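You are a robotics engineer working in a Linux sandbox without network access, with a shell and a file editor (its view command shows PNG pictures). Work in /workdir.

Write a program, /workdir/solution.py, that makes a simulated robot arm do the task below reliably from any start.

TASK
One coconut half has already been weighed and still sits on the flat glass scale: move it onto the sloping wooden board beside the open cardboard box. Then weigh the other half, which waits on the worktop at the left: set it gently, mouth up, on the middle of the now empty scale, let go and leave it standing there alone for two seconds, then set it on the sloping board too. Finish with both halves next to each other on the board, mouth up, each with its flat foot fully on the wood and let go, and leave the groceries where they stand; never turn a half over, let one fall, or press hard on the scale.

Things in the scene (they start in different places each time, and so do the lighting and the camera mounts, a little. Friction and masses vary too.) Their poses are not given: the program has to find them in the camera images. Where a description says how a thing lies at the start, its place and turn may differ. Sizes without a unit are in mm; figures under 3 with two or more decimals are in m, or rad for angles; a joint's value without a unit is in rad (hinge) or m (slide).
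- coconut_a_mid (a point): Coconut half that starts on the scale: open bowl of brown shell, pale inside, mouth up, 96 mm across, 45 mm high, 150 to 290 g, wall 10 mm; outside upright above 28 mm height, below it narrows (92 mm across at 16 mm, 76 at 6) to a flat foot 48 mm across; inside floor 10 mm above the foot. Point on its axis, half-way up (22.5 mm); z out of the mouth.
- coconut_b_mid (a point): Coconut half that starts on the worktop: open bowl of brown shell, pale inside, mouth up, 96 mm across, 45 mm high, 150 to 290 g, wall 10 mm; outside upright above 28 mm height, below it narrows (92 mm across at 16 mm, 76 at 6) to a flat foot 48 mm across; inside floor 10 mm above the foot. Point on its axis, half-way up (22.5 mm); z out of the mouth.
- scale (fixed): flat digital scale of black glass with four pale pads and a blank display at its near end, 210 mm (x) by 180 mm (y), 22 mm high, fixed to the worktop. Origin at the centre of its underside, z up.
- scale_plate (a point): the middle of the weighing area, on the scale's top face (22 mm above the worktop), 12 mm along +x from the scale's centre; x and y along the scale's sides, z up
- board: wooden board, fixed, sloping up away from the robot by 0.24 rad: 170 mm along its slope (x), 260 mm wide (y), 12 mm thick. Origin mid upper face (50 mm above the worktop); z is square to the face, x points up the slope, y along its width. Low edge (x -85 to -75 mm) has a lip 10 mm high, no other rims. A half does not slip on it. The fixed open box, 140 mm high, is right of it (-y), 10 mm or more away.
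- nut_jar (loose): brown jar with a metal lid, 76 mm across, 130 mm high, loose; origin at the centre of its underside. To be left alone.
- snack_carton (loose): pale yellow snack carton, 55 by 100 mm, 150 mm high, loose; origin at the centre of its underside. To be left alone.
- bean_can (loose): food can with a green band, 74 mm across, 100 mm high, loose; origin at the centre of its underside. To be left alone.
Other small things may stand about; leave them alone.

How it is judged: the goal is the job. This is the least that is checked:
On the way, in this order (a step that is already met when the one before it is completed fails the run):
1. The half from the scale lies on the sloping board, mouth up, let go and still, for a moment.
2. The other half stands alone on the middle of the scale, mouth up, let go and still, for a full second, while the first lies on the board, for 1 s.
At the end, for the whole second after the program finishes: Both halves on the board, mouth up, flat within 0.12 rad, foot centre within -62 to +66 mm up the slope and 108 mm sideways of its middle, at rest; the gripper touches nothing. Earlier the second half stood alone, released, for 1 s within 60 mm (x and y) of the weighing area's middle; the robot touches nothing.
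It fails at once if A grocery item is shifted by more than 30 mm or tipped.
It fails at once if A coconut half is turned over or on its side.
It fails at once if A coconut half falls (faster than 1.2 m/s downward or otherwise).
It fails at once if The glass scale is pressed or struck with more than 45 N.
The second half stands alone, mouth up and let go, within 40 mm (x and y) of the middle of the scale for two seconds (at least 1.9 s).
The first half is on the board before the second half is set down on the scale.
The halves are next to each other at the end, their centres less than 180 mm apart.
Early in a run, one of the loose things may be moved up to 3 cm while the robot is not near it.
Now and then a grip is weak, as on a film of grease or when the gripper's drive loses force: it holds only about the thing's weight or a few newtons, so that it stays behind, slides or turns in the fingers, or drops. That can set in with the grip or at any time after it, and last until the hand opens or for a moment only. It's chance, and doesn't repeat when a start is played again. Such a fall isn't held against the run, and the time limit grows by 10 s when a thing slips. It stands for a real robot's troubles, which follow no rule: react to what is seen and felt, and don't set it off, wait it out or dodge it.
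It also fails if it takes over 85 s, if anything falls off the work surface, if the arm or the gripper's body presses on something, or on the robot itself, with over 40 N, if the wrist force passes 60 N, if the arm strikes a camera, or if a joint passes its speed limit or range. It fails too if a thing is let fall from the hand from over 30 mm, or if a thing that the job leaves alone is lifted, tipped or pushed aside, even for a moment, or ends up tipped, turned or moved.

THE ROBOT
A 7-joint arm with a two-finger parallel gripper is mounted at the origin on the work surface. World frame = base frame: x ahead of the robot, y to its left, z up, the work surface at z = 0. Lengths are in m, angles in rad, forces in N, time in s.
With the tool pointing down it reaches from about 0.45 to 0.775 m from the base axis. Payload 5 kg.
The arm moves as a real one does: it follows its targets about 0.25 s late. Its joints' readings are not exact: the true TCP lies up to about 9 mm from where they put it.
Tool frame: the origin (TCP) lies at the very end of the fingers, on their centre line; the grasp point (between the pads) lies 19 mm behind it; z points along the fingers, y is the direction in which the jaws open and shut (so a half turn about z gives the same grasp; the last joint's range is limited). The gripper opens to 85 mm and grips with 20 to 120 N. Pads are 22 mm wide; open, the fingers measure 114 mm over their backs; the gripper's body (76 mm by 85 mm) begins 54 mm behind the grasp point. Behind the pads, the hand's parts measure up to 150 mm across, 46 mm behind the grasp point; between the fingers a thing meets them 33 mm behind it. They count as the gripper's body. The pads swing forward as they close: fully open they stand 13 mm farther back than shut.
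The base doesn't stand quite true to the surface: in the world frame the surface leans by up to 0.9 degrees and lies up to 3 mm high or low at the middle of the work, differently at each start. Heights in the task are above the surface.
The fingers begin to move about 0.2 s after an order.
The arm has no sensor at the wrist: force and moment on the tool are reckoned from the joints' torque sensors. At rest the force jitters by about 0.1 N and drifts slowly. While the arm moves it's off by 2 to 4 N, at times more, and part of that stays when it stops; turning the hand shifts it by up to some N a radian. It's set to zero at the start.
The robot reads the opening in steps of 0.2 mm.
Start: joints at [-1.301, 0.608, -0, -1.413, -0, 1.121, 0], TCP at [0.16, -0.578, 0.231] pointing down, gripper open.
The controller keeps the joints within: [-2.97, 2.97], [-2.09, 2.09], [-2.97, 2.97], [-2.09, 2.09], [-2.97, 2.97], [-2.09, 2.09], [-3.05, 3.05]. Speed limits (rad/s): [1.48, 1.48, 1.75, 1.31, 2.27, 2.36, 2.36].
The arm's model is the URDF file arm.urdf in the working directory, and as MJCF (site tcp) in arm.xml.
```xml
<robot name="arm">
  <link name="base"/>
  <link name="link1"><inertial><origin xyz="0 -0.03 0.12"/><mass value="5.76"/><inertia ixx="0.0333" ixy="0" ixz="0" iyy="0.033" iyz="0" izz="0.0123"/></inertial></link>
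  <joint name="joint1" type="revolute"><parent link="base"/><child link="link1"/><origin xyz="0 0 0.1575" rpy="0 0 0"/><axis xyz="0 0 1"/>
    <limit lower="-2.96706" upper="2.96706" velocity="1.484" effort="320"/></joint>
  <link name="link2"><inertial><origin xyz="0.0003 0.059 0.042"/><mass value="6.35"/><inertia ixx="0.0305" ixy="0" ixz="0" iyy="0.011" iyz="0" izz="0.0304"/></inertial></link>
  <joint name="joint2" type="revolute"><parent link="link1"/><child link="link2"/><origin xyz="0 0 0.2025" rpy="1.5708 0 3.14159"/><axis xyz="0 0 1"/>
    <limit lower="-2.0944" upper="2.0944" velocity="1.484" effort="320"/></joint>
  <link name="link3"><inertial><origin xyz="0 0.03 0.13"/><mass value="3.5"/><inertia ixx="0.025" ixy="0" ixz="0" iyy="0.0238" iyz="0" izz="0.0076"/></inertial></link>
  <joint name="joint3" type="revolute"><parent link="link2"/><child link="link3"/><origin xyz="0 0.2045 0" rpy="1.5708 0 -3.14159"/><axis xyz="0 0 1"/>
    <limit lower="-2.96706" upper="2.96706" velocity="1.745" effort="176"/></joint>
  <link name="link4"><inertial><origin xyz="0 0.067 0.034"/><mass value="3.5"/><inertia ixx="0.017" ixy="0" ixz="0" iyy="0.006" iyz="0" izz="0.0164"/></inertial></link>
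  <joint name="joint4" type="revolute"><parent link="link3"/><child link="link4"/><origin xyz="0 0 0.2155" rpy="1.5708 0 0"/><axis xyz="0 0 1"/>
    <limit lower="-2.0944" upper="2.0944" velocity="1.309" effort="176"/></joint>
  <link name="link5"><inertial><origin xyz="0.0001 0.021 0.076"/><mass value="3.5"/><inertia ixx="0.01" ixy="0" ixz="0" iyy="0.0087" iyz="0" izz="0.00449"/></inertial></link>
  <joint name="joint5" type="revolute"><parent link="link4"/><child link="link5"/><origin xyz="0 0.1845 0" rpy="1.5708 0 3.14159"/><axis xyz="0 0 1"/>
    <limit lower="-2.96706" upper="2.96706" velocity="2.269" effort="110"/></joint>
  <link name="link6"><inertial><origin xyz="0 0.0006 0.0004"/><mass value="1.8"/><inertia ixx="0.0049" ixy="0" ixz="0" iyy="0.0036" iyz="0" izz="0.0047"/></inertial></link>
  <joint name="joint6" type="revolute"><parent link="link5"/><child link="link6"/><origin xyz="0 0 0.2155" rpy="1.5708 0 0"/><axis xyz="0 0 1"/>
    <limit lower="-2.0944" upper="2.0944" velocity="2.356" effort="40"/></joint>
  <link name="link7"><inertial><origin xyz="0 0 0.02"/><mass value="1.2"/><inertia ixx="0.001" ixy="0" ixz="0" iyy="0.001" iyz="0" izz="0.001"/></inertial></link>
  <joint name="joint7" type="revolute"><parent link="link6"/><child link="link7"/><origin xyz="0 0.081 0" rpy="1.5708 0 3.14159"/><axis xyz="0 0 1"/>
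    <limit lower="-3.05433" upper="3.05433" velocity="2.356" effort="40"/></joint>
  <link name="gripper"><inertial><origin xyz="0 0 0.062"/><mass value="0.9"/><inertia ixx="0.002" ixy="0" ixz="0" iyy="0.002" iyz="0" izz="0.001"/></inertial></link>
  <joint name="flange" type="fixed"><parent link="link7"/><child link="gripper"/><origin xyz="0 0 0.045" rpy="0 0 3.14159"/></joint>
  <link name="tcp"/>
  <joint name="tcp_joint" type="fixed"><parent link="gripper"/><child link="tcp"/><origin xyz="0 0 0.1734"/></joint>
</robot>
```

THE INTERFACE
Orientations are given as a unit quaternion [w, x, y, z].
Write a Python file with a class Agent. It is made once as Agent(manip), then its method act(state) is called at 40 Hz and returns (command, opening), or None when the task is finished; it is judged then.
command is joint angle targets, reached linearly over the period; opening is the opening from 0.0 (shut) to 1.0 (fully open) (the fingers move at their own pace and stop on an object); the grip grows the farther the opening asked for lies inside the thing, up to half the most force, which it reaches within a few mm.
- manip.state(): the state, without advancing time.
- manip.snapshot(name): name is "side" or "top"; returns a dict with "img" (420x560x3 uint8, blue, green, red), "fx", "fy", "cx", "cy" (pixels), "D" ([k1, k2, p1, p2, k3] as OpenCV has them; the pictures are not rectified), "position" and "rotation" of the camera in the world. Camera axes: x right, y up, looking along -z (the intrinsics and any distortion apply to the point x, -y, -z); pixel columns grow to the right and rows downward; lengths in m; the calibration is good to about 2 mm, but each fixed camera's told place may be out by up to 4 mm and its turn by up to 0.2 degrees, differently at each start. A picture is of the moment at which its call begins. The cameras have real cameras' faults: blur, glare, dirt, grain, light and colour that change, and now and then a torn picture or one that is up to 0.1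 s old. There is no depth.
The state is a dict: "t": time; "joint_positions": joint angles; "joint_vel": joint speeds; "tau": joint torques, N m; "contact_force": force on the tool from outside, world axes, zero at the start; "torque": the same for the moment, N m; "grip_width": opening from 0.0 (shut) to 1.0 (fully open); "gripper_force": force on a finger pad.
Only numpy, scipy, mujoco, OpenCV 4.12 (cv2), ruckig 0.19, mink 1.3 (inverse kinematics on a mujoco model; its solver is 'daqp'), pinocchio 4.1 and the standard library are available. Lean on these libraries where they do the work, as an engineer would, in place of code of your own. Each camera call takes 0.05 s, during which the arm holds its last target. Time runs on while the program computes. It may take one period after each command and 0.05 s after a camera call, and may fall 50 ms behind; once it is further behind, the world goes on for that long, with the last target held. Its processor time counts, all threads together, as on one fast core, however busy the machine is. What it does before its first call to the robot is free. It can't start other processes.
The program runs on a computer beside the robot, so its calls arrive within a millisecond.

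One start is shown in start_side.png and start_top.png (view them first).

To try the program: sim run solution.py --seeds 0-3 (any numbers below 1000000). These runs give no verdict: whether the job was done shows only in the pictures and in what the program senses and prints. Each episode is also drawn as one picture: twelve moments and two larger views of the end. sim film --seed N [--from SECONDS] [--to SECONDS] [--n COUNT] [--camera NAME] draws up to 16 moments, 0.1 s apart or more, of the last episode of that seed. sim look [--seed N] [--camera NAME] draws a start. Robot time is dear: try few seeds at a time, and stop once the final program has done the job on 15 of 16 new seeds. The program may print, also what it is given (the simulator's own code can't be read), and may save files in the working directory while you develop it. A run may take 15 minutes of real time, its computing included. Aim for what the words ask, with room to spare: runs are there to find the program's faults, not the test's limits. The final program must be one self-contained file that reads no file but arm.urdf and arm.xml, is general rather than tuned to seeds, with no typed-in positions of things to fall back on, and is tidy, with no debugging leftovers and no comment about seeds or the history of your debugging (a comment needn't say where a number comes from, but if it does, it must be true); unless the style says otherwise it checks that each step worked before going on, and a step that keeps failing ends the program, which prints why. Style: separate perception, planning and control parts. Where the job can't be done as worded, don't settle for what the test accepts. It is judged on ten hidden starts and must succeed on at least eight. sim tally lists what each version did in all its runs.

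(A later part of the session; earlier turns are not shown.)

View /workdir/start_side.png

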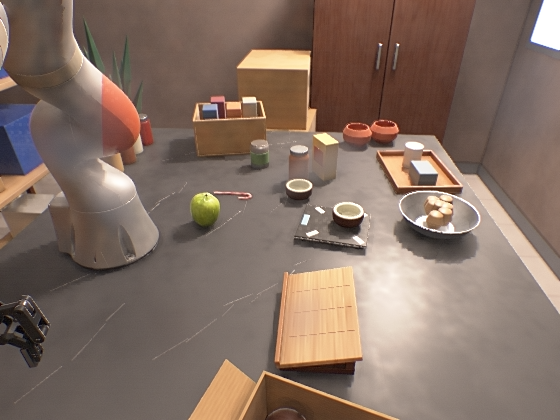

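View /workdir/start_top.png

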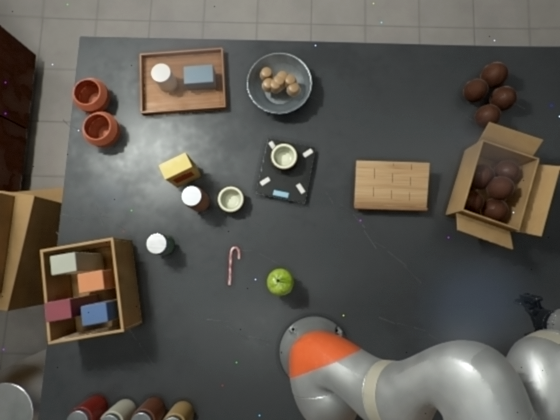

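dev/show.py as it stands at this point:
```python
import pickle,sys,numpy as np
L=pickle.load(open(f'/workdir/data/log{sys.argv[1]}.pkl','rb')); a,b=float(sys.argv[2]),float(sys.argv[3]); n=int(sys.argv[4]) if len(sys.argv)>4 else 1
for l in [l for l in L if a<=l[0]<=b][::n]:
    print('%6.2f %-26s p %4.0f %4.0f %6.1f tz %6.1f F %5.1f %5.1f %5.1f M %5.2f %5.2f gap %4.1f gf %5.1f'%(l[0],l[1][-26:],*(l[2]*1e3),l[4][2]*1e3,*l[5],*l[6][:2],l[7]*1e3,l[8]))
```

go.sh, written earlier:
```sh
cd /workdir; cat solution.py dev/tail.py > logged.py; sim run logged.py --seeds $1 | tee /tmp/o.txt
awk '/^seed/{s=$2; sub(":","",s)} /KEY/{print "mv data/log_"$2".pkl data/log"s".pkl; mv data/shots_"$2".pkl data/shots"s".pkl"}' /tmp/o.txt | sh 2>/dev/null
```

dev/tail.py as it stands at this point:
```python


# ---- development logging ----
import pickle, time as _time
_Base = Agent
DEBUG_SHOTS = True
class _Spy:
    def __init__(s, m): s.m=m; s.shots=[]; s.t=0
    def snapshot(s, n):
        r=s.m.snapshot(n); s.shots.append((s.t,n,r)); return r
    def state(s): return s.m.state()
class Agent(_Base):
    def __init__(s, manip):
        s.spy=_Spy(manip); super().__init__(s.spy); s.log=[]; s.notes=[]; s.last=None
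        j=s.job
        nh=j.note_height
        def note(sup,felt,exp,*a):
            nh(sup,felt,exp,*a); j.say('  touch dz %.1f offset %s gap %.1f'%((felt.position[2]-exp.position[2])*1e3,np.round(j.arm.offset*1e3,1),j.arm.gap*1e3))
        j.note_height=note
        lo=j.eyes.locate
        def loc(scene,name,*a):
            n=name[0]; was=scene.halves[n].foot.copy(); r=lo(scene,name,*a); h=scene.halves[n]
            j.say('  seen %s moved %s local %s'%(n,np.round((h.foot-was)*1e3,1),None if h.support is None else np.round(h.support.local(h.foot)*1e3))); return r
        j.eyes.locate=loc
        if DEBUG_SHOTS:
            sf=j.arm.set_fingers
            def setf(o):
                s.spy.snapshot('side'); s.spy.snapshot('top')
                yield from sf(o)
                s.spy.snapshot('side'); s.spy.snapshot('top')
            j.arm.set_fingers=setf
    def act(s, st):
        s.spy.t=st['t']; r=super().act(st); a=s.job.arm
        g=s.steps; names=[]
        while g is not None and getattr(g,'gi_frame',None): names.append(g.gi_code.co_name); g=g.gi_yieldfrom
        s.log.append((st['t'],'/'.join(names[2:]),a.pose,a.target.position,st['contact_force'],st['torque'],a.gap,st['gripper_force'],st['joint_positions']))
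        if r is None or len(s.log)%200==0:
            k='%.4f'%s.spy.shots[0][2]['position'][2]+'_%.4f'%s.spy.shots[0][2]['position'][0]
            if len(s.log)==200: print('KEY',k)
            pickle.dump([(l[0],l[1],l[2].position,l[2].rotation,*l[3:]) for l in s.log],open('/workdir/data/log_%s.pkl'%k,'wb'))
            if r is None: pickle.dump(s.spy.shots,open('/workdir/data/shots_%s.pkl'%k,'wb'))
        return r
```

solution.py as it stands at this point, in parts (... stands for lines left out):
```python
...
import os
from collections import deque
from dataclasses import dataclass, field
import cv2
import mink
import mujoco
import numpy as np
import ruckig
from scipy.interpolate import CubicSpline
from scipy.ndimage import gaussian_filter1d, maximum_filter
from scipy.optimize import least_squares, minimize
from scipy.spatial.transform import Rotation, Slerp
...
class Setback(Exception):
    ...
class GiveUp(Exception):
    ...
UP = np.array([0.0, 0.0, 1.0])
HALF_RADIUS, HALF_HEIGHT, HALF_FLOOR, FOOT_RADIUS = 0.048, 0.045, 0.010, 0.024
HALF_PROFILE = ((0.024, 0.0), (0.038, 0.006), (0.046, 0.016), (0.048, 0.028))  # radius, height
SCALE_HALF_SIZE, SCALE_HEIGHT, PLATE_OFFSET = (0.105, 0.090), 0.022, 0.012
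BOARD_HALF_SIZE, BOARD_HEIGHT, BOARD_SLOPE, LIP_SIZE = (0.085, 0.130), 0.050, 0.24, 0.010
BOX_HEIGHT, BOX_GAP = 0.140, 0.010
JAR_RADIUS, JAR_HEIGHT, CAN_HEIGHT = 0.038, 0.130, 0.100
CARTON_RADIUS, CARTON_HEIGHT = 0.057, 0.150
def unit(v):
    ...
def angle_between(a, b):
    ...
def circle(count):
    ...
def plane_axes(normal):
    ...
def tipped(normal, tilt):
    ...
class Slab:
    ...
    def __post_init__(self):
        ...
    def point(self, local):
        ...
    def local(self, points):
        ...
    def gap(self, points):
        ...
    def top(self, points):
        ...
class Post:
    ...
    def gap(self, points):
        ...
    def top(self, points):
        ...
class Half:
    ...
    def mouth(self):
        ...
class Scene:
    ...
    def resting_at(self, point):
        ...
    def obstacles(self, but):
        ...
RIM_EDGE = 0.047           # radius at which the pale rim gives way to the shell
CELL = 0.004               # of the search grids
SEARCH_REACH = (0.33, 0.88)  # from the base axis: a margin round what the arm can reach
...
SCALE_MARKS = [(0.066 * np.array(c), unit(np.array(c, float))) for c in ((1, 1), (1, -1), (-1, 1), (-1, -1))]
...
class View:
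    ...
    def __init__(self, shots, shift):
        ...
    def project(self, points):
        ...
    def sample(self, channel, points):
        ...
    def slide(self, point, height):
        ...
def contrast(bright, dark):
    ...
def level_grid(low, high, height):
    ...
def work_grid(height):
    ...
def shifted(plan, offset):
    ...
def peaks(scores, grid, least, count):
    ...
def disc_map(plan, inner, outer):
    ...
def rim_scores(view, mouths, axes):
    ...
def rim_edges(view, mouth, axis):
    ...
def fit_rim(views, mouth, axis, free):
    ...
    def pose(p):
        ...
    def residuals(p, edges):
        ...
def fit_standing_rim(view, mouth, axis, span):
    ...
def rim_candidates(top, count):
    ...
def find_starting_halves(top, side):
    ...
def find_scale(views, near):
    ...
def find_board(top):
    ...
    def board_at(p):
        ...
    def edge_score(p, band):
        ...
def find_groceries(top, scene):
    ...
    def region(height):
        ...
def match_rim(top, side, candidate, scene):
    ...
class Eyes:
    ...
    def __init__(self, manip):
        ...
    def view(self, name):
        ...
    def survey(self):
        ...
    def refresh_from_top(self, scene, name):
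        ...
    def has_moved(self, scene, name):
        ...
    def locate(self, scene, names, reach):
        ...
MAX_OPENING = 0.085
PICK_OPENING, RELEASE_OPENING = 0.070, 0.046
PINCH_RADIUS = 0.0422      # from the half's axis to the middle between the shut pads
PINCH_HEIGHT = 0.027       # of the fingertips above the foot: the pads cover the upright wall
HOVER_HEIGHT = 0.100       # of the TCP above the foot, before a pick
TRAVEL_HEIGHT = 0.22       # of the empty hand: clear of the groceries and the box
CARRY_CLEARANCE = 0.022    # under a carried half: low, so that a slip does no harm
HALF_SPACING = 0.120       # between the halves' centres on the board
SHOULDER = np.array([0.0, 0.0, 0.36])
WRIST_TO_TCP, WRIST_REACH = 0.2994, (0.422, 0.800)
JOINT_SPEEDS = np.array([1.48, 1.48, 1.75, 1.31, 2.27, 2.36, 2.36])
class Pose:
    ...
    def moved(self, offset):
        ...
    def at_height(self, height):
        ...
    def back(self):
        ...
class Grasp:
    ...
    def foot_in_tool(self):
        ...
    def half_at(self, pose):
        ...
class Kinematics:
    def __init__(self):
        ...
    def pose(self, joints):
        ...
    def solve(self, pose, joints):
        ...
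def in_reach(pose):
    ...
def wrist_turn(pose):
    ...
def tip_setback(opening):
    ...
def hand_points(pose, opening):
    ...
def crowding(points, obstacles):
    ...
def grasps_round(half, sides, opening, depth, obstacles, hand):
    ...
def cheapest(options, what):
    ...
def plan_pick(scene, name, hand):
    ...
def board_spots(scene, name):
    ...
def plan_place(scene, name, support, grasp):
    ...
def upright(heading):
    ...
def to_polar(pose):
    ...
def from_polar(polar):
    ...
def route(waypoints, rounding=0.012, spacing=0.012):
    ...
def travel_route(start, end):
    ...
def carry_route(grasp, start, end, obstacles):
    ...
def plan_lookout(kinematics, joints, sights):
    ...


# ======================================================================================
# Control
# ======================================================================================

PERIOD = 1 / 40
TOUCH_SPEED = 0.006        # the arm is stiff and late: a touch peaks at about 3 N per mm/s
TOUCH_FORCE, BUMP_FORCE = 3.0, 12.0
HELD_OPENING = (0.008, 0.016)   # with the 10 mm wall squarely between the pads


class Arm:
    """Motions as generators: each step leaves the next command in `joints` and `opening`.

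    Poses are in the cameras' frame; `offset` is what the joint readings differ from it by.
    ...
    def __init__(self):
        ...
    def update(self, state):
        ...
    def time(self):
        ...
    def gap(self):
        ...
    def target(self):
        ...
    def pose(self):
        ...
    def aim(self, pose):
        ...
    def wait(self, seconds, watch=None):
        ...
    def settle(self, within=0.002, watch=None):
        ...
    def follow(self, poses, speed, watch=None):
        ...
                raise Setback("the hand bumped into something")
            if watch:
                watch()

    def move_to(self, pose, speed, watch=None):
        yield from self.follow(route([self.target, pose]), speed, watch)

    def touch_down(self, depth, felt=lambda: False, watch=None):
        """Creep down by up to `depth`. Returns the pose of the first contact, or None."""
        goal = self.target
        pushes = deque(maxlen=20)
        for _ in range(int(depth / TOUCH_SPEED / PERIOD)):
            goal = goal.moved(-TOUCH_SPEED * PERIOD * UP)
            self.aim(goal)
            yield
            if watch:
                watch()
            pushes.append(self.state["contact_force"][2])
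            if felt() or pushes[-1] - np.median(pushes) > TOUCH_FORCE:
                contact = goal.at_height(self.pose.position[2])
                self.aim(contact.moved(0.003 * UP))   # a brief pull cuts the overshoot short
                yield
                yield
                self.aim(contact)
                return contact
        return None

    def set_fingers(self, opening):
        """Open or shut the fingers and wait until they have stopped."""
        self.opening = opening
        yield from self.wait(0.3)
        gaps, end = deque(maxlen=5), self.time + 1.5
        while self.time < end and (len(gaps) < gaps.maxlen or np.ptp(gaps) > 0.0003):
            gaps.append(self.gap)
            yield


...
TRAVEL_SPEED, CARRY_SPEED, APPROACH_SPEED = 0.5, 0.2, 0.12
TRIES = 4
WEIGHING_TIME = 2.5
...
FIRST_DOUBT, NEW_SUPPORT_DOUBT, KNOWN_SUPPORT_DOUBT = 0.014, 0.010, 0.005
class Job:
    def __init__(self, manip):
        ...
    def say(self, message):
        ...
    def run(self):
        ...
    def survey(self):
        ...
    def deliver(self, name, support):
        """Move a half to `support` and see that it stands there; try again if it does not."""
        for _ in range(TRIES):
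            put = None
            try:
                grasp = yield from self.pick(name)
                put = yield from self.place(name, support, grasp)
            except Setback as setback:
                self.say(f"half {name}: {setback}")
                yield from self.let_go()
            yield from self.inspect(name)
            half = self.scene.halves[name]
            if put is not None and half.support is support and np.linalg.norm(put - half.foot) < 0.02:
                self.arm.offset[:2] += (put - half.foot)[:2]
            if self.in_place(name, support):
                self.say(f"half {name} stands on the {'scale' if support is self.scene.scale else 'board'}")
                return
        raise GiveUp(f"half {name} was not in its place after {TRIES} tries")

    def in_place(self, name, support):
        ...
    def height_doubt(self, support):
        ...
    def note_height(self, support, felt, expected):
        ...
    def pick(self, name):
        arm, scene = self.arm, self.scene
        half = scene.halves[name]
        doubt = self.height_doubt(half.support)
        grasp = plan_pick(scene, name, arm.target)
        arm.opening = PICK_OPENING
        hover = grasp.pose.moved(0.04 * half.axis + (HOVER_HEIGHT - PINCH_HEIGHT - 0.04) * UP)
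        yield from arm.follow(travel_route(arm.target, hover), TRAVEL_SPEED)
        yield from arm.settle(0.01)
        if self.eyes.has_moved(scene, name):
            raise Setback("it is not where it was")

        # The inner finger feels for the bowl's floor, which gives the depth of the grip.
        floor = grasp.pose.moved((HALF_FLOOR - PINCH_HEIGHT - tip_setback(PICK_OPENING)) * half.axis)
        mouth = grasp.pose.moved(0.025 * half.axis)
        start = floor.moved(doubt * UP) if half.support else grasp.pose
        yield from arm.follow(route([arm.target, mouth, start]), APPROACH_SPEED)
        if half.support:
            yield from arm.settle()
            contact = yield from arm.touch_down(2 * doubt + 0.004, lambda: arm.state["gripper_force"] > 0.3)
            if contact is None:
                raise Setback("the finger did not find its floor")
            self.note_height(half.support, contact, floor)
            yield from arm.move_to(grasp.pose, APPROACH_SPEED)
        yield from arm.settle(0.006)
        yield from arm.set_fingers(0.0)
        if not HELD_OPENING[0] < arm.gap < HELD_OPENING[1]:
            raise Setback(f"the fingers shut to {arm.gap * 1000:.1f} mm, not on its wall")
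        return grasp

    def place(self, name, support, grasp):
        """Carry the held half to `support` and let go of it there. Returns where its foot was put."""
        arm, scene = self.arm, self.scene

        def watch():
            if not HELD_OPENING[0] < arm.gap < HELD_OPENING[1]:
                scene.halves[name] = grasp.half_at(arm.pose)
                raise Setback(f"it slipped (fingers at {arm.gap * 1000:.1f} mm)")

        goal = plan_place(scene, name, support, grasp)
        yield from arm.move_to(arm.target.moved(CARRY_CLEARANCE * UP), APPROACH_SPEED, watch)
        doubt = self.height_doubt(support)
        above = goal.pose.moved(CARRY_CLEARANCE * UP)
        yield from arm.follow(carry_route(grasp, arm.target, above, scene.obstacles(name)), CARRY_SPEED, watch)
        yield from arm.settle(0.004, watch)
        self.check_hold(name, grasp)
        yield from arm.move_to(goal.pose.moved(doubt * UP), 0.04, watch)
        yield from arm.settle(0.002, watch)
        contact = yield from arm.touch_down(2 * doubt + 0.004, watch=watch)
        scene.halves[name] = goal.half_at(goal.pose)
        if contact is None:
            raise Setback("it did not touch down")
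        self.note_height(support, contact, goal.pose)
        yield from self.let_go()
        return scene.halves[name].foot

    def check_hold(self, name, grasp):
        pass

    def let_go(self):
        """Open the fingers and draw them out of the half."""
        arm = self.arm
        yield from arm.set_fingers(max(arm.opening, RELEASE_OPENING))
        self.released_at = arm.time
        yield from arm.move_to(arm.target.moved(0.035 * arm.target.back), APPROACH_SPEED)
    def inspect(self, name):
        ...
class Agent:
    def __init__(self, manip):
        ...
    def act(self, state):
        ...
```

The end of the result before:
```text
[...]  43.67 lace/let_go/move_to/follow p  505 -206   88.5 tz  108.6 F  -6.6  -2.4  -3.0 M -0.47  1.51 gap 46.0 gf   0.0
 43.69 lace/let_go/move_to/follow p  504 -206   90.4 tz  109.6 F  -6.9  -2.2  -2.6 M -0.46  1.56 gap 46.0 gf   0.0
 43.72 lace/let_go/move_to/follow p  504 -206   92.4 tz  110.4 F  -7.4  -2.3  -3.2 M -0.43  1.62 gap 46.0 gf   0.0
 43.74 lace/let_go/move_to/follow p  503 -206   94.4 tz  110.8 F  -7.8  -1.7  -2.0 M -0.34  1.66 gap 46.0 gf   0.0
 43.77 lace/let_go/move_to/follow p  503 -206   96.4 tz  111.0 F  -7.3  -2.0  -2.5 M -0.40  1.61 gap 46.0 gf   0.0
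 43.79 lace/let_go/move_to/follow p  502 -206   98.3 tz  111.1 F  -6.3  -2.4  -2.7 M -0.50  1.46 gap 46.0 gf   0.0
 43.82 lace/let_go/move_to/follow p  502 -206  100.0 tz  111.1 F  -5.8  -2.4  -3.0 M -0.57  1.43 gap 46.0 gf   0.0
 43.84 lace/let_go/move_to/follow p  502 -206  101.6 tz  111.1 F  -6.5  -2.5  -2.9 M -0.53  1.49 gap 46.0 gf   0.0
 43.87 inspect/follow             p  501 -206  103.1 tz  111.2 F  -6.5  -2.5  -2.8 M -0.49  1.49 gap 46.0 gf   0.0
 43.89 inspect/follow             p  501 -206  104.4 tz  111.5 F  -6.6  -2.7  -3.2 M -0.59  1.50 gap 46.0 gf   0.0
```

```bash
cd /workdir; python - <<'E'
s=open('solution.py').read()
a=s.index("    def touch_down"); b=s.index("    def set_fingers")
s=s[:a]+'''    def touch_down(self, depth, speed, felt=lambda: False, watch=None):
        """Go down by up to `depth`. Returns the pose of the first contact, or None."""
        goal = self.target
        pushes = deque(maxlen=20)
        for _ in range(int(depth / speed / PERIOD)):
            goal = goal.moved(-speed * PERIOD * UP)
            self.aim(goal)
            yield
            if watch:
                watch()
            pushes.append(self.state["contact_force"][2])
            if felt() or pushes[-1] - np.median(pushes) > TOUCH_FORCE:
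                contact = goal.at_height(self.pose.position[2])
                self.aim(contact)
                return contact
        return None

    def ease_grip(self):
        """Let the grip fade and the pads just part, so that what they hold settles without a jolt."""
        for opening in np.linspace(self.gap - 0.004, self.gap + 0.002, 24):
            self.opening = max(opening, 0.0)
            yield
        yield from self.wait(0.25)

'''+s[b:]
s=s.replace('''TOUCH_SPEED = 0.006        # the arm is stiff and late: a touch peaks at about 3 N per mm/s
''','''PROBE_SPEED = 0.006        # the arm is stiff and late: a bare finger's touch peaks at about 3 N per mm/s
SET_DOWN_SPEED = 0.012     # a half gives in the fingers, which softens its touch
''')
s=s.replace('''2 * doubt + 0.004, lambda''','''2 * doubt + 0.004, PROBE_SPEED, lambda''')
s=s.replace('''        self.check_hold(name, grasp)
        yield from arm.move_to(goal.pose.moved(doubt * UP), 0.04, watch)
        yield from arm.settle(0.002, watch)
        contact = yield from arm.touch_down(2 * doubt + 0.004, watch=watch)
''','''        contact = yield from arm.touch_down(CARRY_CLEARANCE + doubt + 0.006, SET_DOWN_SPEED, watch=watch)
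''').replace('''    def check_hold(self, name, grasp):
        pass

''','').replace('''        yield from self.let_go()
        return''','''        yield from arm.ease_grip()
        yield from self.let_go()
        return''').replace("(0.008, 0.016)   #","(0.006, 0.016)   #")
open('solution.py','w').write(s)
E
sed -i 's/DEBUG_SHOTS = True/DEBUG_SHOTS = False/' dev/tail.py; bash dev/go.sh 0,2,3,4
```

```text
seed 0: ran (53.97 s, 0.57 s of it while the program computed)
  peaks (forces smoothed over 0.04 s; joint_speed as a share of its limit): {'wrist_N': 19.5, 'joint_speed': 0.57}
  printed:
    KEY 1.3764_0.3061
      7.1 s:   touch dz 0.4 offset [0.  0.  0.4] gap 70.0
     13.9 s:   touch dz 0.8 offset [0.  0.  1.2] gap 8.6
     17.1 s:   seen A moved [-12.1  11.5  -3.4] local [ -6. -45.]
     17.1 s: half A stands on the board
     23.3 s:   touch dz 0.8 offset [ 12.1 -11.5   2. ] gap 70.0
     28.6 s:   touch dz 2.0 offset [ 12.1 -11.5   2.5] gap 9.7
     31.8 s:   seen B moved [17.1 -2.2 -0. ] local [29.  3.]
     31.8 s: half B stands on the scale
     36.5 s:   touch dz -1.8 offset [-5.  -9.3  0.6] gap 70.0
     36.6 s: half B: the hand bumped into something
     38.8 s:   seen B moved [-0.2  0.3  0. ] local [29.  3.]
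     42.8 s:   touch dz -0.0 offset [-5.  -9.3  0.6] gap 70.0
     49.0 s:   touch dz -0.4 offset [-5.  -9.3  0.8] gap 9.4
     52.3 s:   seen B moved [-18.    1.6  -4.5] local [-11.  75.]
     52.3 s: half B stands on the board
     52.3 s: done: both halves stand on the board
seed 2: ran (82.88 s, 0.86 s of it while the program computed)
  peaks (forces smoothed over 0.04 s; joint_speed as a share of its limit): {'wrist_N': 17.99, 'joint_speed': 0.59}
  printed:
    KEY 1.3985_0.2967
      7.6 s:   touch dz -2.0 offset [ 0.  0. -2.] gap 70.0
      7.7 s: half A: the hand bumped into something
     10.3 s:   seen A moved [ 0.1 -0.2  0. ] local [29. 45.]
     14.8 s:   touch dz -0.0 offset [ 0.  0. -2.] gap 70.0
     14.8 s: half A: the hand bumped into something
     17.5 s:   seen A moved [-0.1  0.1  0. ] local [29. 45.]
     22.0 s:   touch dz -0.0 offset [ 0.  0. -2.] gap 70.0
     29.4 s:   touch dz -1.1 offset [ 0.   0.  -3.1] gap 10.5
     32.9 s:   seen A moved [8.  7.7 2.2] local [ 17. -48.]
     32.9 s: half A stands on the board
     38.6 s:   touch dz 2.9 offset [-8.  -7.7 -0.2] gap 70.0
     38.7 s: half B: the hand bumped into something
     41.1 s:   seen B moved [-0.1 -0.1  0. ] local [511. 340.]
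     45.3 s:   touch dz -0.0 offset [-8.  -7.7 -0.2] gap 70.0
     51.0 s:   touch dz 1.7 offset [-8.  -7.7 -0.4] gap 9.4
     54.3 s:   seen B moved [-1.8 -0.5 -0. ] local [10. -1.]
     54.3 s: half B stands on the scale
     59.1 s:   touch dz -2.1 offset [-6.2 -7.2 -2.5] gap 70.0
     59.2 s: half B: the hand bumped into something
     61.5 s:   seen B moved [-0. -0.  0.] local [10. -1.]
     65.7 s:   touch dz -0.0 offset [-6.2 -7.2 -2.5] gap 70.0
     65.8 s: half B: the hand bumped into something
     68.1 s:   seen B moved [0.1 0.1 0. ] local [10. -1.]
     72.3 s:   touch dz -0.0 offset [-6.2 -7.2 -2.5] gap 70.0
     72.3 s: half B: the hand bumped into something
     74.7 s:   seen B moved [-0.1 -0.   0. ] local [10. -1.]
     78.8 s:   touch dz -0.0 offset [-6.2 -7.2 -2.6] gap 70.0
     78.8 s: half B: the hand bumped into something
     81.2 s:   seen B moved [ 0.  -0.1  0. ] local [10. -1.]
     81.2 s: giving up: half B was not in its place after 4 tries
seed 3: ran (31.57 s, 0.57 s of it while the program computed)
  peaks (forces smoothed over 0.04 s; joint_speed as a share of its limit): {'wrist_N': 19.37, 'joint_speed': 0.56}
  printed:
    KEY 1.3955_0.2928
      7.9 s:   touch dz -3.9 offset [ 0.   0.  -3.9] gap 70.0
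      8.0 s: half A: the hand bumped into something
     10.3 s:   seen A moved [0.2 0.2 0. ] local [-39.  18.]
     14.5 s:   touch dz -0.0 offset [ 0.  0. -4.] gap 70.0
     14.5 s: half A: the hand bumped into something
     16.8 s:   seen A moved [-0.  0.  0.] local [-39.  18.]
     21.0 s:   touch dz -0.0 offset [ 0.  0. -4.] gap 70.0
     21.0 s: half A: the hand bumped into something
     23.4 s:   seen A moved [0. 0. 0.] local [-39.  18.]
     27.5 s:   touch dz -0.0 offset [ 0.  0. -4.] gap 70.0
     27.5 s: half A: the hand bumped into something
     29.9 s:   seen A moved [-0.  -0.1  0. ] local [-39.  18.]
     29.9 s: giving up: half A was not in its place after 4 tries
seed 4: ran (57.5 s, 0.55 s of it while the program computed)
  peaks (forces smoothed over 0.04 s; joint_speed as a share of its limit): {'wrist_N': 14.81, 'joint_speed': 0.6}
  printed:
    KEY 1.4055_0.3037
      6.9 s:   touch dz 1.0 offset [0. 0. 1.] gap 70.0
     12.4 s:   touch dz 8.2 offset [0.  0.  9.3] gap 8.6
     15.6 s:   seen A moved [1.8 7.5 0.3] local [ 10. -47.]
     15.6 s: half A stands on the board
     23.2 s:   touch dz -9.0 offset [-1.8 -7.5  0.3] gap 70.0
     25.8 s: half B: it slipped (fingers at 2.8 mm)
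     28.4 s:   seen B moved [  2.1 -13.1 -26. ] local [602. 170.]
     32.8 s:   touch dz -0.0 offset [-1.8 -7.5  0.3] gap 70.0
     38.1 s:   touch dz 2.3 offset [-1.8 -7.5  3.3] gap 8.6
     41.6 s:   seen B moved [-1.8  0.4 -0. ] local [10.  0.]
     41.6 s: half B stands on the scale
     46.4 s:   touch dz -2.6 offset [-0.1 -7.9  0.7] gap 70.0
     52.5 s:   touch dz -4.6 offset [-0.1 -7.9  4.6] gap 8.6
     55.8 s:   seen B moved [ 1.7 -1.1  0.3] local [10. 72.]
     55.8 s: half B stands on the board
     55.8 s: done: both halves stand on the board
seed 0 drawn, picture: /workdir/pics/film_27_0.png
seed 2 drawn, picture: /workdir/pics/film_27_2.png
seed 3 drawn, picture: /workdir/pics/film_27_3.png
seed 4 drawn, picture: /workdir/pics/film_27_4.png
4 run
```

```bash
cd /workdir; python dev/show.py 4 24.2 26.2 2; python dev/show.py 4 7.9 12.6 5; python dev/show.py 0 13.7 15.8 3; sim film --seed 4 --from 24.8 --to 26.3 --n 16 --camera side
```

```text
 24.20 pick/set_fingers           p  565  267   26.7 tz   27.0 F   4.3   0.5  -0.7 M  0.09 -0.66 gap 45.8 gf   0.0
 24.25 pick/set_fingers           p  565  267   26.8 tz   27.0 F   4.5   0.3  -0.5 M  0.08 -0.66 gap 38.2 gf   0.0
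 24.30 pick/set_fingers           p  565  267   26.9 tz   27.0 F   4.4   0.6  -0.5 M  0.10 -0.67 gap 30.7 gf   0.0
 24.35 pick/set_fingers           p  565  267   26.9 tz   27.0 F   4.3   0.6  -0.5 M  0.12 -0.67 gap 23.2 gf   0.0
 24.40 pick/set_fingers           p  565  267   27.0 tz   27.0 F   4.9   0.4  -0.0 M  0.03 -0.76 gap 15.7 gf   0.3
 24.45 pick/set_fingers           p  566  267   27.2 tz   27.0 F   1.6   0.1   7.5 M -0.17 -0.43 gap 10.5 gf  64.7
 24.50 pick/set_fingers           p  566  267   27.2 tz   27.0 F   5.0   1.2   5.2 M -0.10 -0.87 gap 10.5 gf  64.2
 24.55 pick/set_fingers           p  566  267   27.2 tz   27.0 F   5.2   1.0   5.1 M -0.10 -0.89 gap 10.5 gf  64.2
 24.60 place/move_to/follow       p  566  267   27.2 tz   27.1 F   5.0   1.1   5.2 M -0.09 -0.89 gap 10.5 gf  64.2
 24.65 place/move_to/follow       p  566  267   27.3 tz   27.8 F   6.2   1.2   4.8 M -0.12 -1.27 gap 10.5 gf  60.8
 24.70 place/move_to/follow       p  566  267   27.2 tz   29.6 F   5.4   1.1   2.0 M -0.01 -0.98 gap 12.0 gf  23.2
 24.75 place/move_to/follow       p  566  267   27.2 tz   32.6 F   5.3   0.5   0.5 M -0.03 -0.96 gap 12.3 gf  14.8
 24.80 place/move_to/follow       p  566  267   27.5 tz   36.4 F   5.6   0.5  -0.2 M -0.06 -0.95 gap 12.3 gf  13.7
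 24.85 place/move_to/follow       p  566  267   28.3 tz   40.4 F   5.2   0.2  -1.0 M -0.09 -0.88 gap 12.3 gf  12.1
 24.90 place/move_to/follow       p  565  267   29.6 tz   44.1 F   4.9   0.7  -2.1 M  0.03 -0.82 gap 12.3 gf  10.1
 24.95 place/move_to/follow       p  565  267   31.7 tz   46.8 F   4.3   0.8  -2.3 M  0.15 -0.69 gap 12.3 gf   6.9
 25.00 place/move_to/follow       p  565  267   34.3 tz   48.4 F   4.6   0.8  -0.9 M  0.20 -1.17 gap 10.3 gf   9.7
 25.05 place/move_to/follow       p  565  267   37.2 tz   48.9 F   5.8   1.5  -1.3 M  0.21 -0.89 gap  9.7 gf  11.3
 25.10 place/move_to/follow       p  565  267   40.0 tz   49.0 F   5.1   0.5  -2.1 M  0.12 -0.78 gap  9.5 gf  13.4
 25.15 place/follow               p  565  267   41.7 tz   48.3 F   5.9   1.1  -2.3 M  0.25 -0.99 gap  9.5 gf  13.6
 25.20 place/follow               p  565  267   43.6 tz   48.4 F   5.9   0.8  -2.6 M  0.21 -0.94 gap  9.4 gf  13.7
 25.25 place/follow               p  566  267   45.1 tz   48.7 F   5.1   0.6  -2.4 M  0.16 -0.87 gap  9.4 gf  13.6
 25.30 place/follow               p  566  266   46.1 tz   49.1 F   4.6   1.1  -2.4 M  0.21 -0.74 gap  9.2 gf  13.5
 25.35 place/follow               p  566  266   46.9 tz   49.8 F   4.6   1.6  -1.9 M  0.26 -0.74 gap  9.2 gf  13.5
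 25.40 place/follow               p  566  265   47.5 tz   50.6 F   4.2   2.5  -1.5 M  0.39 -0.69 gap  9.2 gf  13.5
 25.45 place/follow               p  567  263   48.0 tz   51.5 F   4.0   2.9  -1.2 M  0.41 -0.69 gap  9.2 gf  13.5
 25.50 place/follow               p  568  259   48.6 tz   52.5 F   4.5   3.0  -1.5 M  0.45 -0.73 gap  9.2 gf  13.5
 25.55 place/follow               p  570  255   49.2 tz   53.4 F   4.3   3.9   0.0 M  0.52 -0.66 gap  9.2 gf  13.5
 25.60 place/follow               p  573  249   50.0 tz   54.4 F   4.5   3.8  -0.5 M  0.55 -0.74 gap  9.0 gf  13.5
 25.65 place/follow               p  575  242   50.7 tz   55.7 F   5.9   3.9  -0.5 M  0.61 -0.88 gap  9.0 gf  13.4
 25.70 place/follow               p  578  234   51.6 tz   57.7 F   6.5   3.6   0.2 M  0.54 -0.95 gap  9.0 gf  13.4
 25.75 place/follow               p  581  226   52.5 tz   60.8 F   5.4   1.5   1.3 M  0.20 -0.81 gap  6.7 gf   0.3
 25.80 let_go/set_fingers/wait    p  584  217   53.5 tz   60.8 F   5.0   1.8   0.5 M  0.20 -0.72 gap  0.6 gf   0.0
 25.85 let_go/set_fingers/wait    p  587  208   54.9 tz   60.8 F   6.9   1.4   1.1 M  0.20 -0.99 gap  0.0 gf   0.0
 25.90 let_go/set_fingers/wait    p  590  200   56.4 tz   60.8 F   5.6   0.1   1.6 M  0.09 -0.74 gap  0.0 gf   0.0
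 25.95 let_go/set_fingers/wait    p  591  194   57.7 tz   60.8 F   5.3   1.6   0.8 M  0.37 -0.76 gap  0.0 gf   0.0
 26.00 let_go/set_fingers/wait    p  593  189   58.6 tz   60.8 F   4.9   2.1   0.5 M  0.43 -0.74 gap  2.4 gf   0.0
 26.05 let_go/set_fingers/wait    p  594  186   59.3 tz   60.8 F   5.0   2.2  -0.4 M  0.42 -0.78 gap  9.5 gf   0.0
 26.10 let_go/set_fingers         p  594  184   59.8 tz   60.8 F   5.8   2.2   0.6 M  0.36 -0.86 gap 17.0 gf   0.0
 26.15 let_go/set_fingers         p  595  183   60.1 tz   60.8 F   6.1   2.4   0.5 M  0.40 -0.89 gap 24.5 gf   0.0
 26.20 let_go/set_fingers         p  595  182   60.3 tz   60.8 F   6.2   2.1  -0.2 M  0.35 -0.96 gap 31.8 gf   0.0
  7.90 pick/set_fingers           p  587   24   48.8 tz   49.0 F   5.5   0.5  -3.3 M  0.16 -0.97 gap 45.8 gf   0.0
  8.03 pick/set_fingers           p  587   24   48.9 tz   49.0 F   5.4   0.6  -3.2 M  0.18 -0.97 gap 26.9 gf   0.0
  8.15 pick/set_fingers           p  587   24   49.1 tz   49.0 F   2.3  -3.3  10.1 M -1.02 -0.24 gap 10.7 gf  56.5
  8.28 place/move_to/follow       p  587   24   49.2 tz   49.0 F   2.7  -2.5   7.6 M -0.82 -0.31 gap 10.5 gf  56.0
  8.40 place/move_to/follow       p  587   24   49.3 tz   51.6 F   2.7  -2.5   7.2 M -0.85 -0.34 gap 10.5 gf  56.0
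  8.53 place/move_to/follow       p  587   24   49.9 tz   60.4 F   5.4  -1.5  -2.8 M -0.33 -0.91 gap 10.5 gf  55.4
  8.65 place/move_to/follow       p  587   24   53.6 tz   68.8 F   5.9  -0.4  -5.5 M  0.10 -1.00 gap 10.3 gf  55.4
  8.78 place/move_to/follow       p  587   24   60.6 tz   71.0 F   5.1  -0.8  -4.2 M  0.04 -0.87 gap 10.3 gf  55.4
  8.90 place/follow               p  587   24   66.3 tz   71.1 F   5.3  -1.3  -2.8 M -0.10 -0.85 gap 10.3 gf  55.4
  9.03 place/follow               p  587   24   69.2 tz   72.5 F   4.7  -0.5  -3.6 M -0.02 -0.81 gap 10.3 gf  55.4
  9.15 place/follow               p  588   20   70.8 tz   78.9 F   4.9   2.1  -2.1 M  0.24 -0.74 gap 10.3 gf  55.4
  9.28 place/follow               p  589   10   73.7 tz   92.1 F   3.8   0.9  -3.5 M  0.19 -0.59 gap 10.3 gf  55.4
  9.40 place/follow               p  592   -6   81.2 tz  105.6 F   3.6   2.0  -2.7 M  0.38 -0.50 gap 10.3 gf  55.4
  9.53 place/follow               p  594  -24   92.2 tz  112.6 F   4.5   0.9  -2.4 M  0.23 -0.64 gap 10.3 gf  55.4
  9.65 place/follow               p  595  -44  102.8 tz  113.5 F   6.7   1.1  -1.3 M  0.23 -0.94 gap 10.3 gf  55.4
  9.78 place/follow               p  596  -65  109.1 tz  113.1 F   4.6   1.5  -2.5 M  0.34 -0.63 gap 10.3 gf  55.4
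  9.90 place/follow               p  596  -88  111.6 tz  112.4 F   3.4   1.0  -1.3 M  0.24 -0.40 gap 10.3 gf  55.4
 10.03 place/follow               p  595 -112  112.2 tz  111.5 F   2.7   1.2  -1.9 M  0.28 -0.26 gap 10.3 gf  55.4
 10.15 place/follow               p  593 -136  112.0 tz  110.4 F   3.0   0.4  -0.8 M  0.11 -0.24 gap 10.3 gf  55.4
 10.28 place/follow               p  590 -160  111.2 tz  109.1 F   2.3   1.1  -1.5 M  0.23 -0.14 gap 10.3 gf  55.4
 10.40 place/follow               p  586 -185  110.2 tz  107.7 F   2.6   0.2  -1.3 M  0.05 -0.12 gap 10.3 gf  55.4
 10.53 place/follow               p  581 -209  109.0 tz  106.1 F   2.9   1.9  -1.7 M  0.40 -0.16 gap 10.3 gf  55.4
 10.65 place/follow               p  575 -232  107.6 tz  105.1 F   3.7   0.2  -2.7 M  0.17 -0.34 gap 10.3 gf  55.5
 10.78 place/follow               p  569 -253  106.2 tz  104.8 F   1.5  -0.7  -2.7 M  0.13  0.04 gap 10.3 gf  55.5
 10.90 place/settle/wait          p  565 -266  105.3 tz  104.8 F   1.9   1.6  -1.5 M  0.45 -0.03 gap 10.3 gf  55.5
 11.03 place/touch_down           p  563 -272  104.9 tz  104.5 F   3.0   1.2  -1.9 M  0.32 -0.19 gap 10.3 gf  55.5
 11.15 place/touch_down           p  562 -274  104.7 tz  103.0 F   3.0   1.7  -1.7 M  0.36 -0.15 gap 10.3 gf  55.5
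 11.28 place/touch_down           p  562 -275  104.0 tz  101.5 F   2.7   2.0  -1.1 M  0.39 -0.10 gap 10.3 gf  55.5
 11.40 place/touch_down           p  562 -275  102.9 tz  100.0 F   2.6   2.0  -0.8 M  0.39 -0.03 gap 10.3 gf  55.5
 11.53 place/touch_down           p  562 -275  101.5 tz   98.5 F   2.3   1.6  -0.8 M  0.33  0.00 gap 10.3 gf  55.5
 11.65 place/touch_down           p  562 -275  100.0 tz   97.0 F   3.0   1.3  -1.1 M  0.34 -0.12 gap 10.3 gf  55.5
 11.78 place/touch_down           p  562 -275   98.5 tz   95.5 F   3.4   1.3  -1.1 M  0.29 -0.17 gap 10.3 gf  55.5
 11.90 place/touch_down           p  562 -275   97.0 tz   94.0 F   3.5   0.9  -0.7 M  0.21 -0.21 gap 10.3 gf  55.5
 12.03 place/touch_down           p  562 -275   95.6 tz   92.5 F   3.7   1.0  -0.9 M  0.25 -0.24 gap 10.3 gf  55.5
 12.15 place/touch_down           p  562 -275   94.1 tz   91.0 F   3.8   1.0  -1.0 M  0.25 -0.26 gap 10.3 gf  55.5
 12.28 place/touch_down           p  562 -275   92.5 tz   89.5 F   4.1   1.1  -1.2 M  0.28 -0.26 gap 10.3 gf  55.5
 12.40 place/ease_grip            p  562 -275   82.8 tz   82.8 F   1.9   2.4   4.7 M  0.33  0.04 gap  8.6 gf  64.4
 12.53 place/ease_grip            p  562 -275   82.0 tz   82.8 F   2.5   3.9   7.4 M  0.46 -0.14 gap  8.6 gf  65.7
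 13.71 place/touch_down           p  494 -336   80.0 tz   76.9 F  -6.4  -3.2  -2.9 M -0.41  1.50 gap  8.6 gf  63.8
 13.78 place/touch_down           p  494 -336   79.1 tz   76.0 F  -6.0  -2.6  -3.0 M -0.35  1.42 gap  8.6 gf  63.8
 13.86 place/touch_down           p  494 -336   78.2 tz   75.1 F  -6.8  -2.5  -1.4 M -0.33  1.40 gap  8.6 gf  64.2
 13.93 place/ease_grip            p  494 -336   76.6 tz   77.1 F  -8.6  -0.8   3.8 M -0.32  1.52 gap  8.6 gf  66.5
 14.01 place/ease_grip            p  494 -336   76.3 tz   77.1 F  -9.6  -0.3   5.0 M -0.28  1.56 gap  8.6 gf  67.7
 14.08 place/ease_grip            p  494 -336   76.5 tz   77.1 F  -9.0  -1.7   2.9 M -0.47  1.62 gap  8.6 gf  66.6
 14.16 place/ease_grip            p  494 -337   76.7 tz   77.1 F  -8.1  -2.9   0.7 M -0.63  1.60 gap  8.6 gf  65.7
 14.23 place/ease_grip            p  494 -337   76.9 tz   77.1 F  -8.0  -2.8   0.1 M -0.55  1.59 gap  8.6 gf  65.2
 14.31 place/ease_grip            p  494 -336   77.0 tz   77.1 F  -7.8  -2.7  -0.6 M -0.53  1.57 gap  8.6 gf  65.0
 14.38 place/ease_grip            p  494 -336   77.1 tz   77.1 F  -7.8  -2.7  -1.1 M -0.51  1.57 gap  8.6 gf  64.9
 14.46 place/ease_grip            p  494 -336   77.1 tz   77.1 F  -7.6  -2.8  -1.1 M -0.52  1.58 gap  8.6 gf  64.8
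 14.53 place/ease_grip/wait       p  494 -336   77.1 tz   77.1 F  -7.6  -2.6  -1.3 M -0.44  1.63 gap  9.2 gf  43.9
 14.61 place/ease_grip/wait       p  494 -336   77.1 tz   77.1 F  -8.2  -2.7  -1.4 M -0.49  1.71 gap  9.9 gf  20.8
 14.68 place/ease_grip/wait       p  494 -336   77.1 tz   77.1 F  -7.9  -2.5  -1.9 M -0.47  1.66 gap 10.5 gf   3.3
 14.76 ce/let_go/set_fingers/wait p  494 -336   77.1 tz   77.1 F  -7.7  -2.7  -1.9 M -0.49  1.66 gap 10.7 gf   2.7
 14.83 ce/let_go/set_fingers/wait p  494 -336   77.1 tz   77.1 F  -8.0  -2.7  -1.9 M -0.47  1.67 gap 10.7 gf   2.7
 14.91 ce/let_go/set_fingers/wait p  494 -336   77.1 tz   77.1 F  -7.8  -2.6  -1.8 M -0.49  1.67 gap 10.7 gf   2.7
 14.98 ce/let_go/set_fingers/wait p  494 -336   77.1 tz   77.1 F  -7.5  -2.3  -1.0 M -0.41  1.54 gap 16.5 gf   0.0
 15.06 place/let_go/set_fingers   p  494 -336   77.1 tz   77.1 F  -7.4  -2.1  -1.0 M -0.43  1.54 gap 27.5 gf   0.0
 15.13 place/let_go/set_fingers   p  494 -336   77.1 tz   77.1 F  -7.3  -2.3  -0.8 M -0.40  1.55 gap 38.7 gf   0.0
 15.21 place/let_go/set_fingers   p  494 -336   77.1 tz   77.1 F  -7.5  -2.5  -1.2 M -0.43  1.54 gap 45.8 gf   0.0
 15.28 place/let_go/set_fingers   p  494 -336   77.1 tz   77.1 F  -7.3  -2.3  -1.0 M -0.41  1.54 gap 46.0 gf   0.0
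 15.36 lace/let_go/move_to/follow p  494 -336   77.1 tz   77.2 F  -7.4  -2.5  -1.0 M -0.42  1.55 gap 46.0 gf   0.0
 15.43 lace/let_go/move_to/follow p  494 -336   77.1 tz   78.6 F  -8.0  -2.6  -1.1 M -0.45  1.64 gap 46.0 gf   0.2
 15.51 lace/let_go/move_to/follow p  494 -336   77.2 tz   82.6 F  -7.9  -2.8  -1.7 M -0.46  1.65 gap 46.0 gf   0.2
 15.58 lace/let_go/move_to/follow p  494 -336   77.8 tz   89.0 F  -7.1  -2.9  -2.4 M -0.54  1.56 gap 46.0 gf   0.1
 15.66 lace/let_go/move_to/follow p  493 -336   79.7 tz   96.7 F  -5.6  -2.4  -3.7 M -0.47  1.37 gap 46.0 gf   0.0
 15.73 lace/let_go/move_to/follow p  492 -336   83.3 tz  103.8 F  -4.8  -2.2  -3.4 M -0.46  1.24 gap 46.0 gf   0.0
picture: /workdir/pics/part_1_4.png
```

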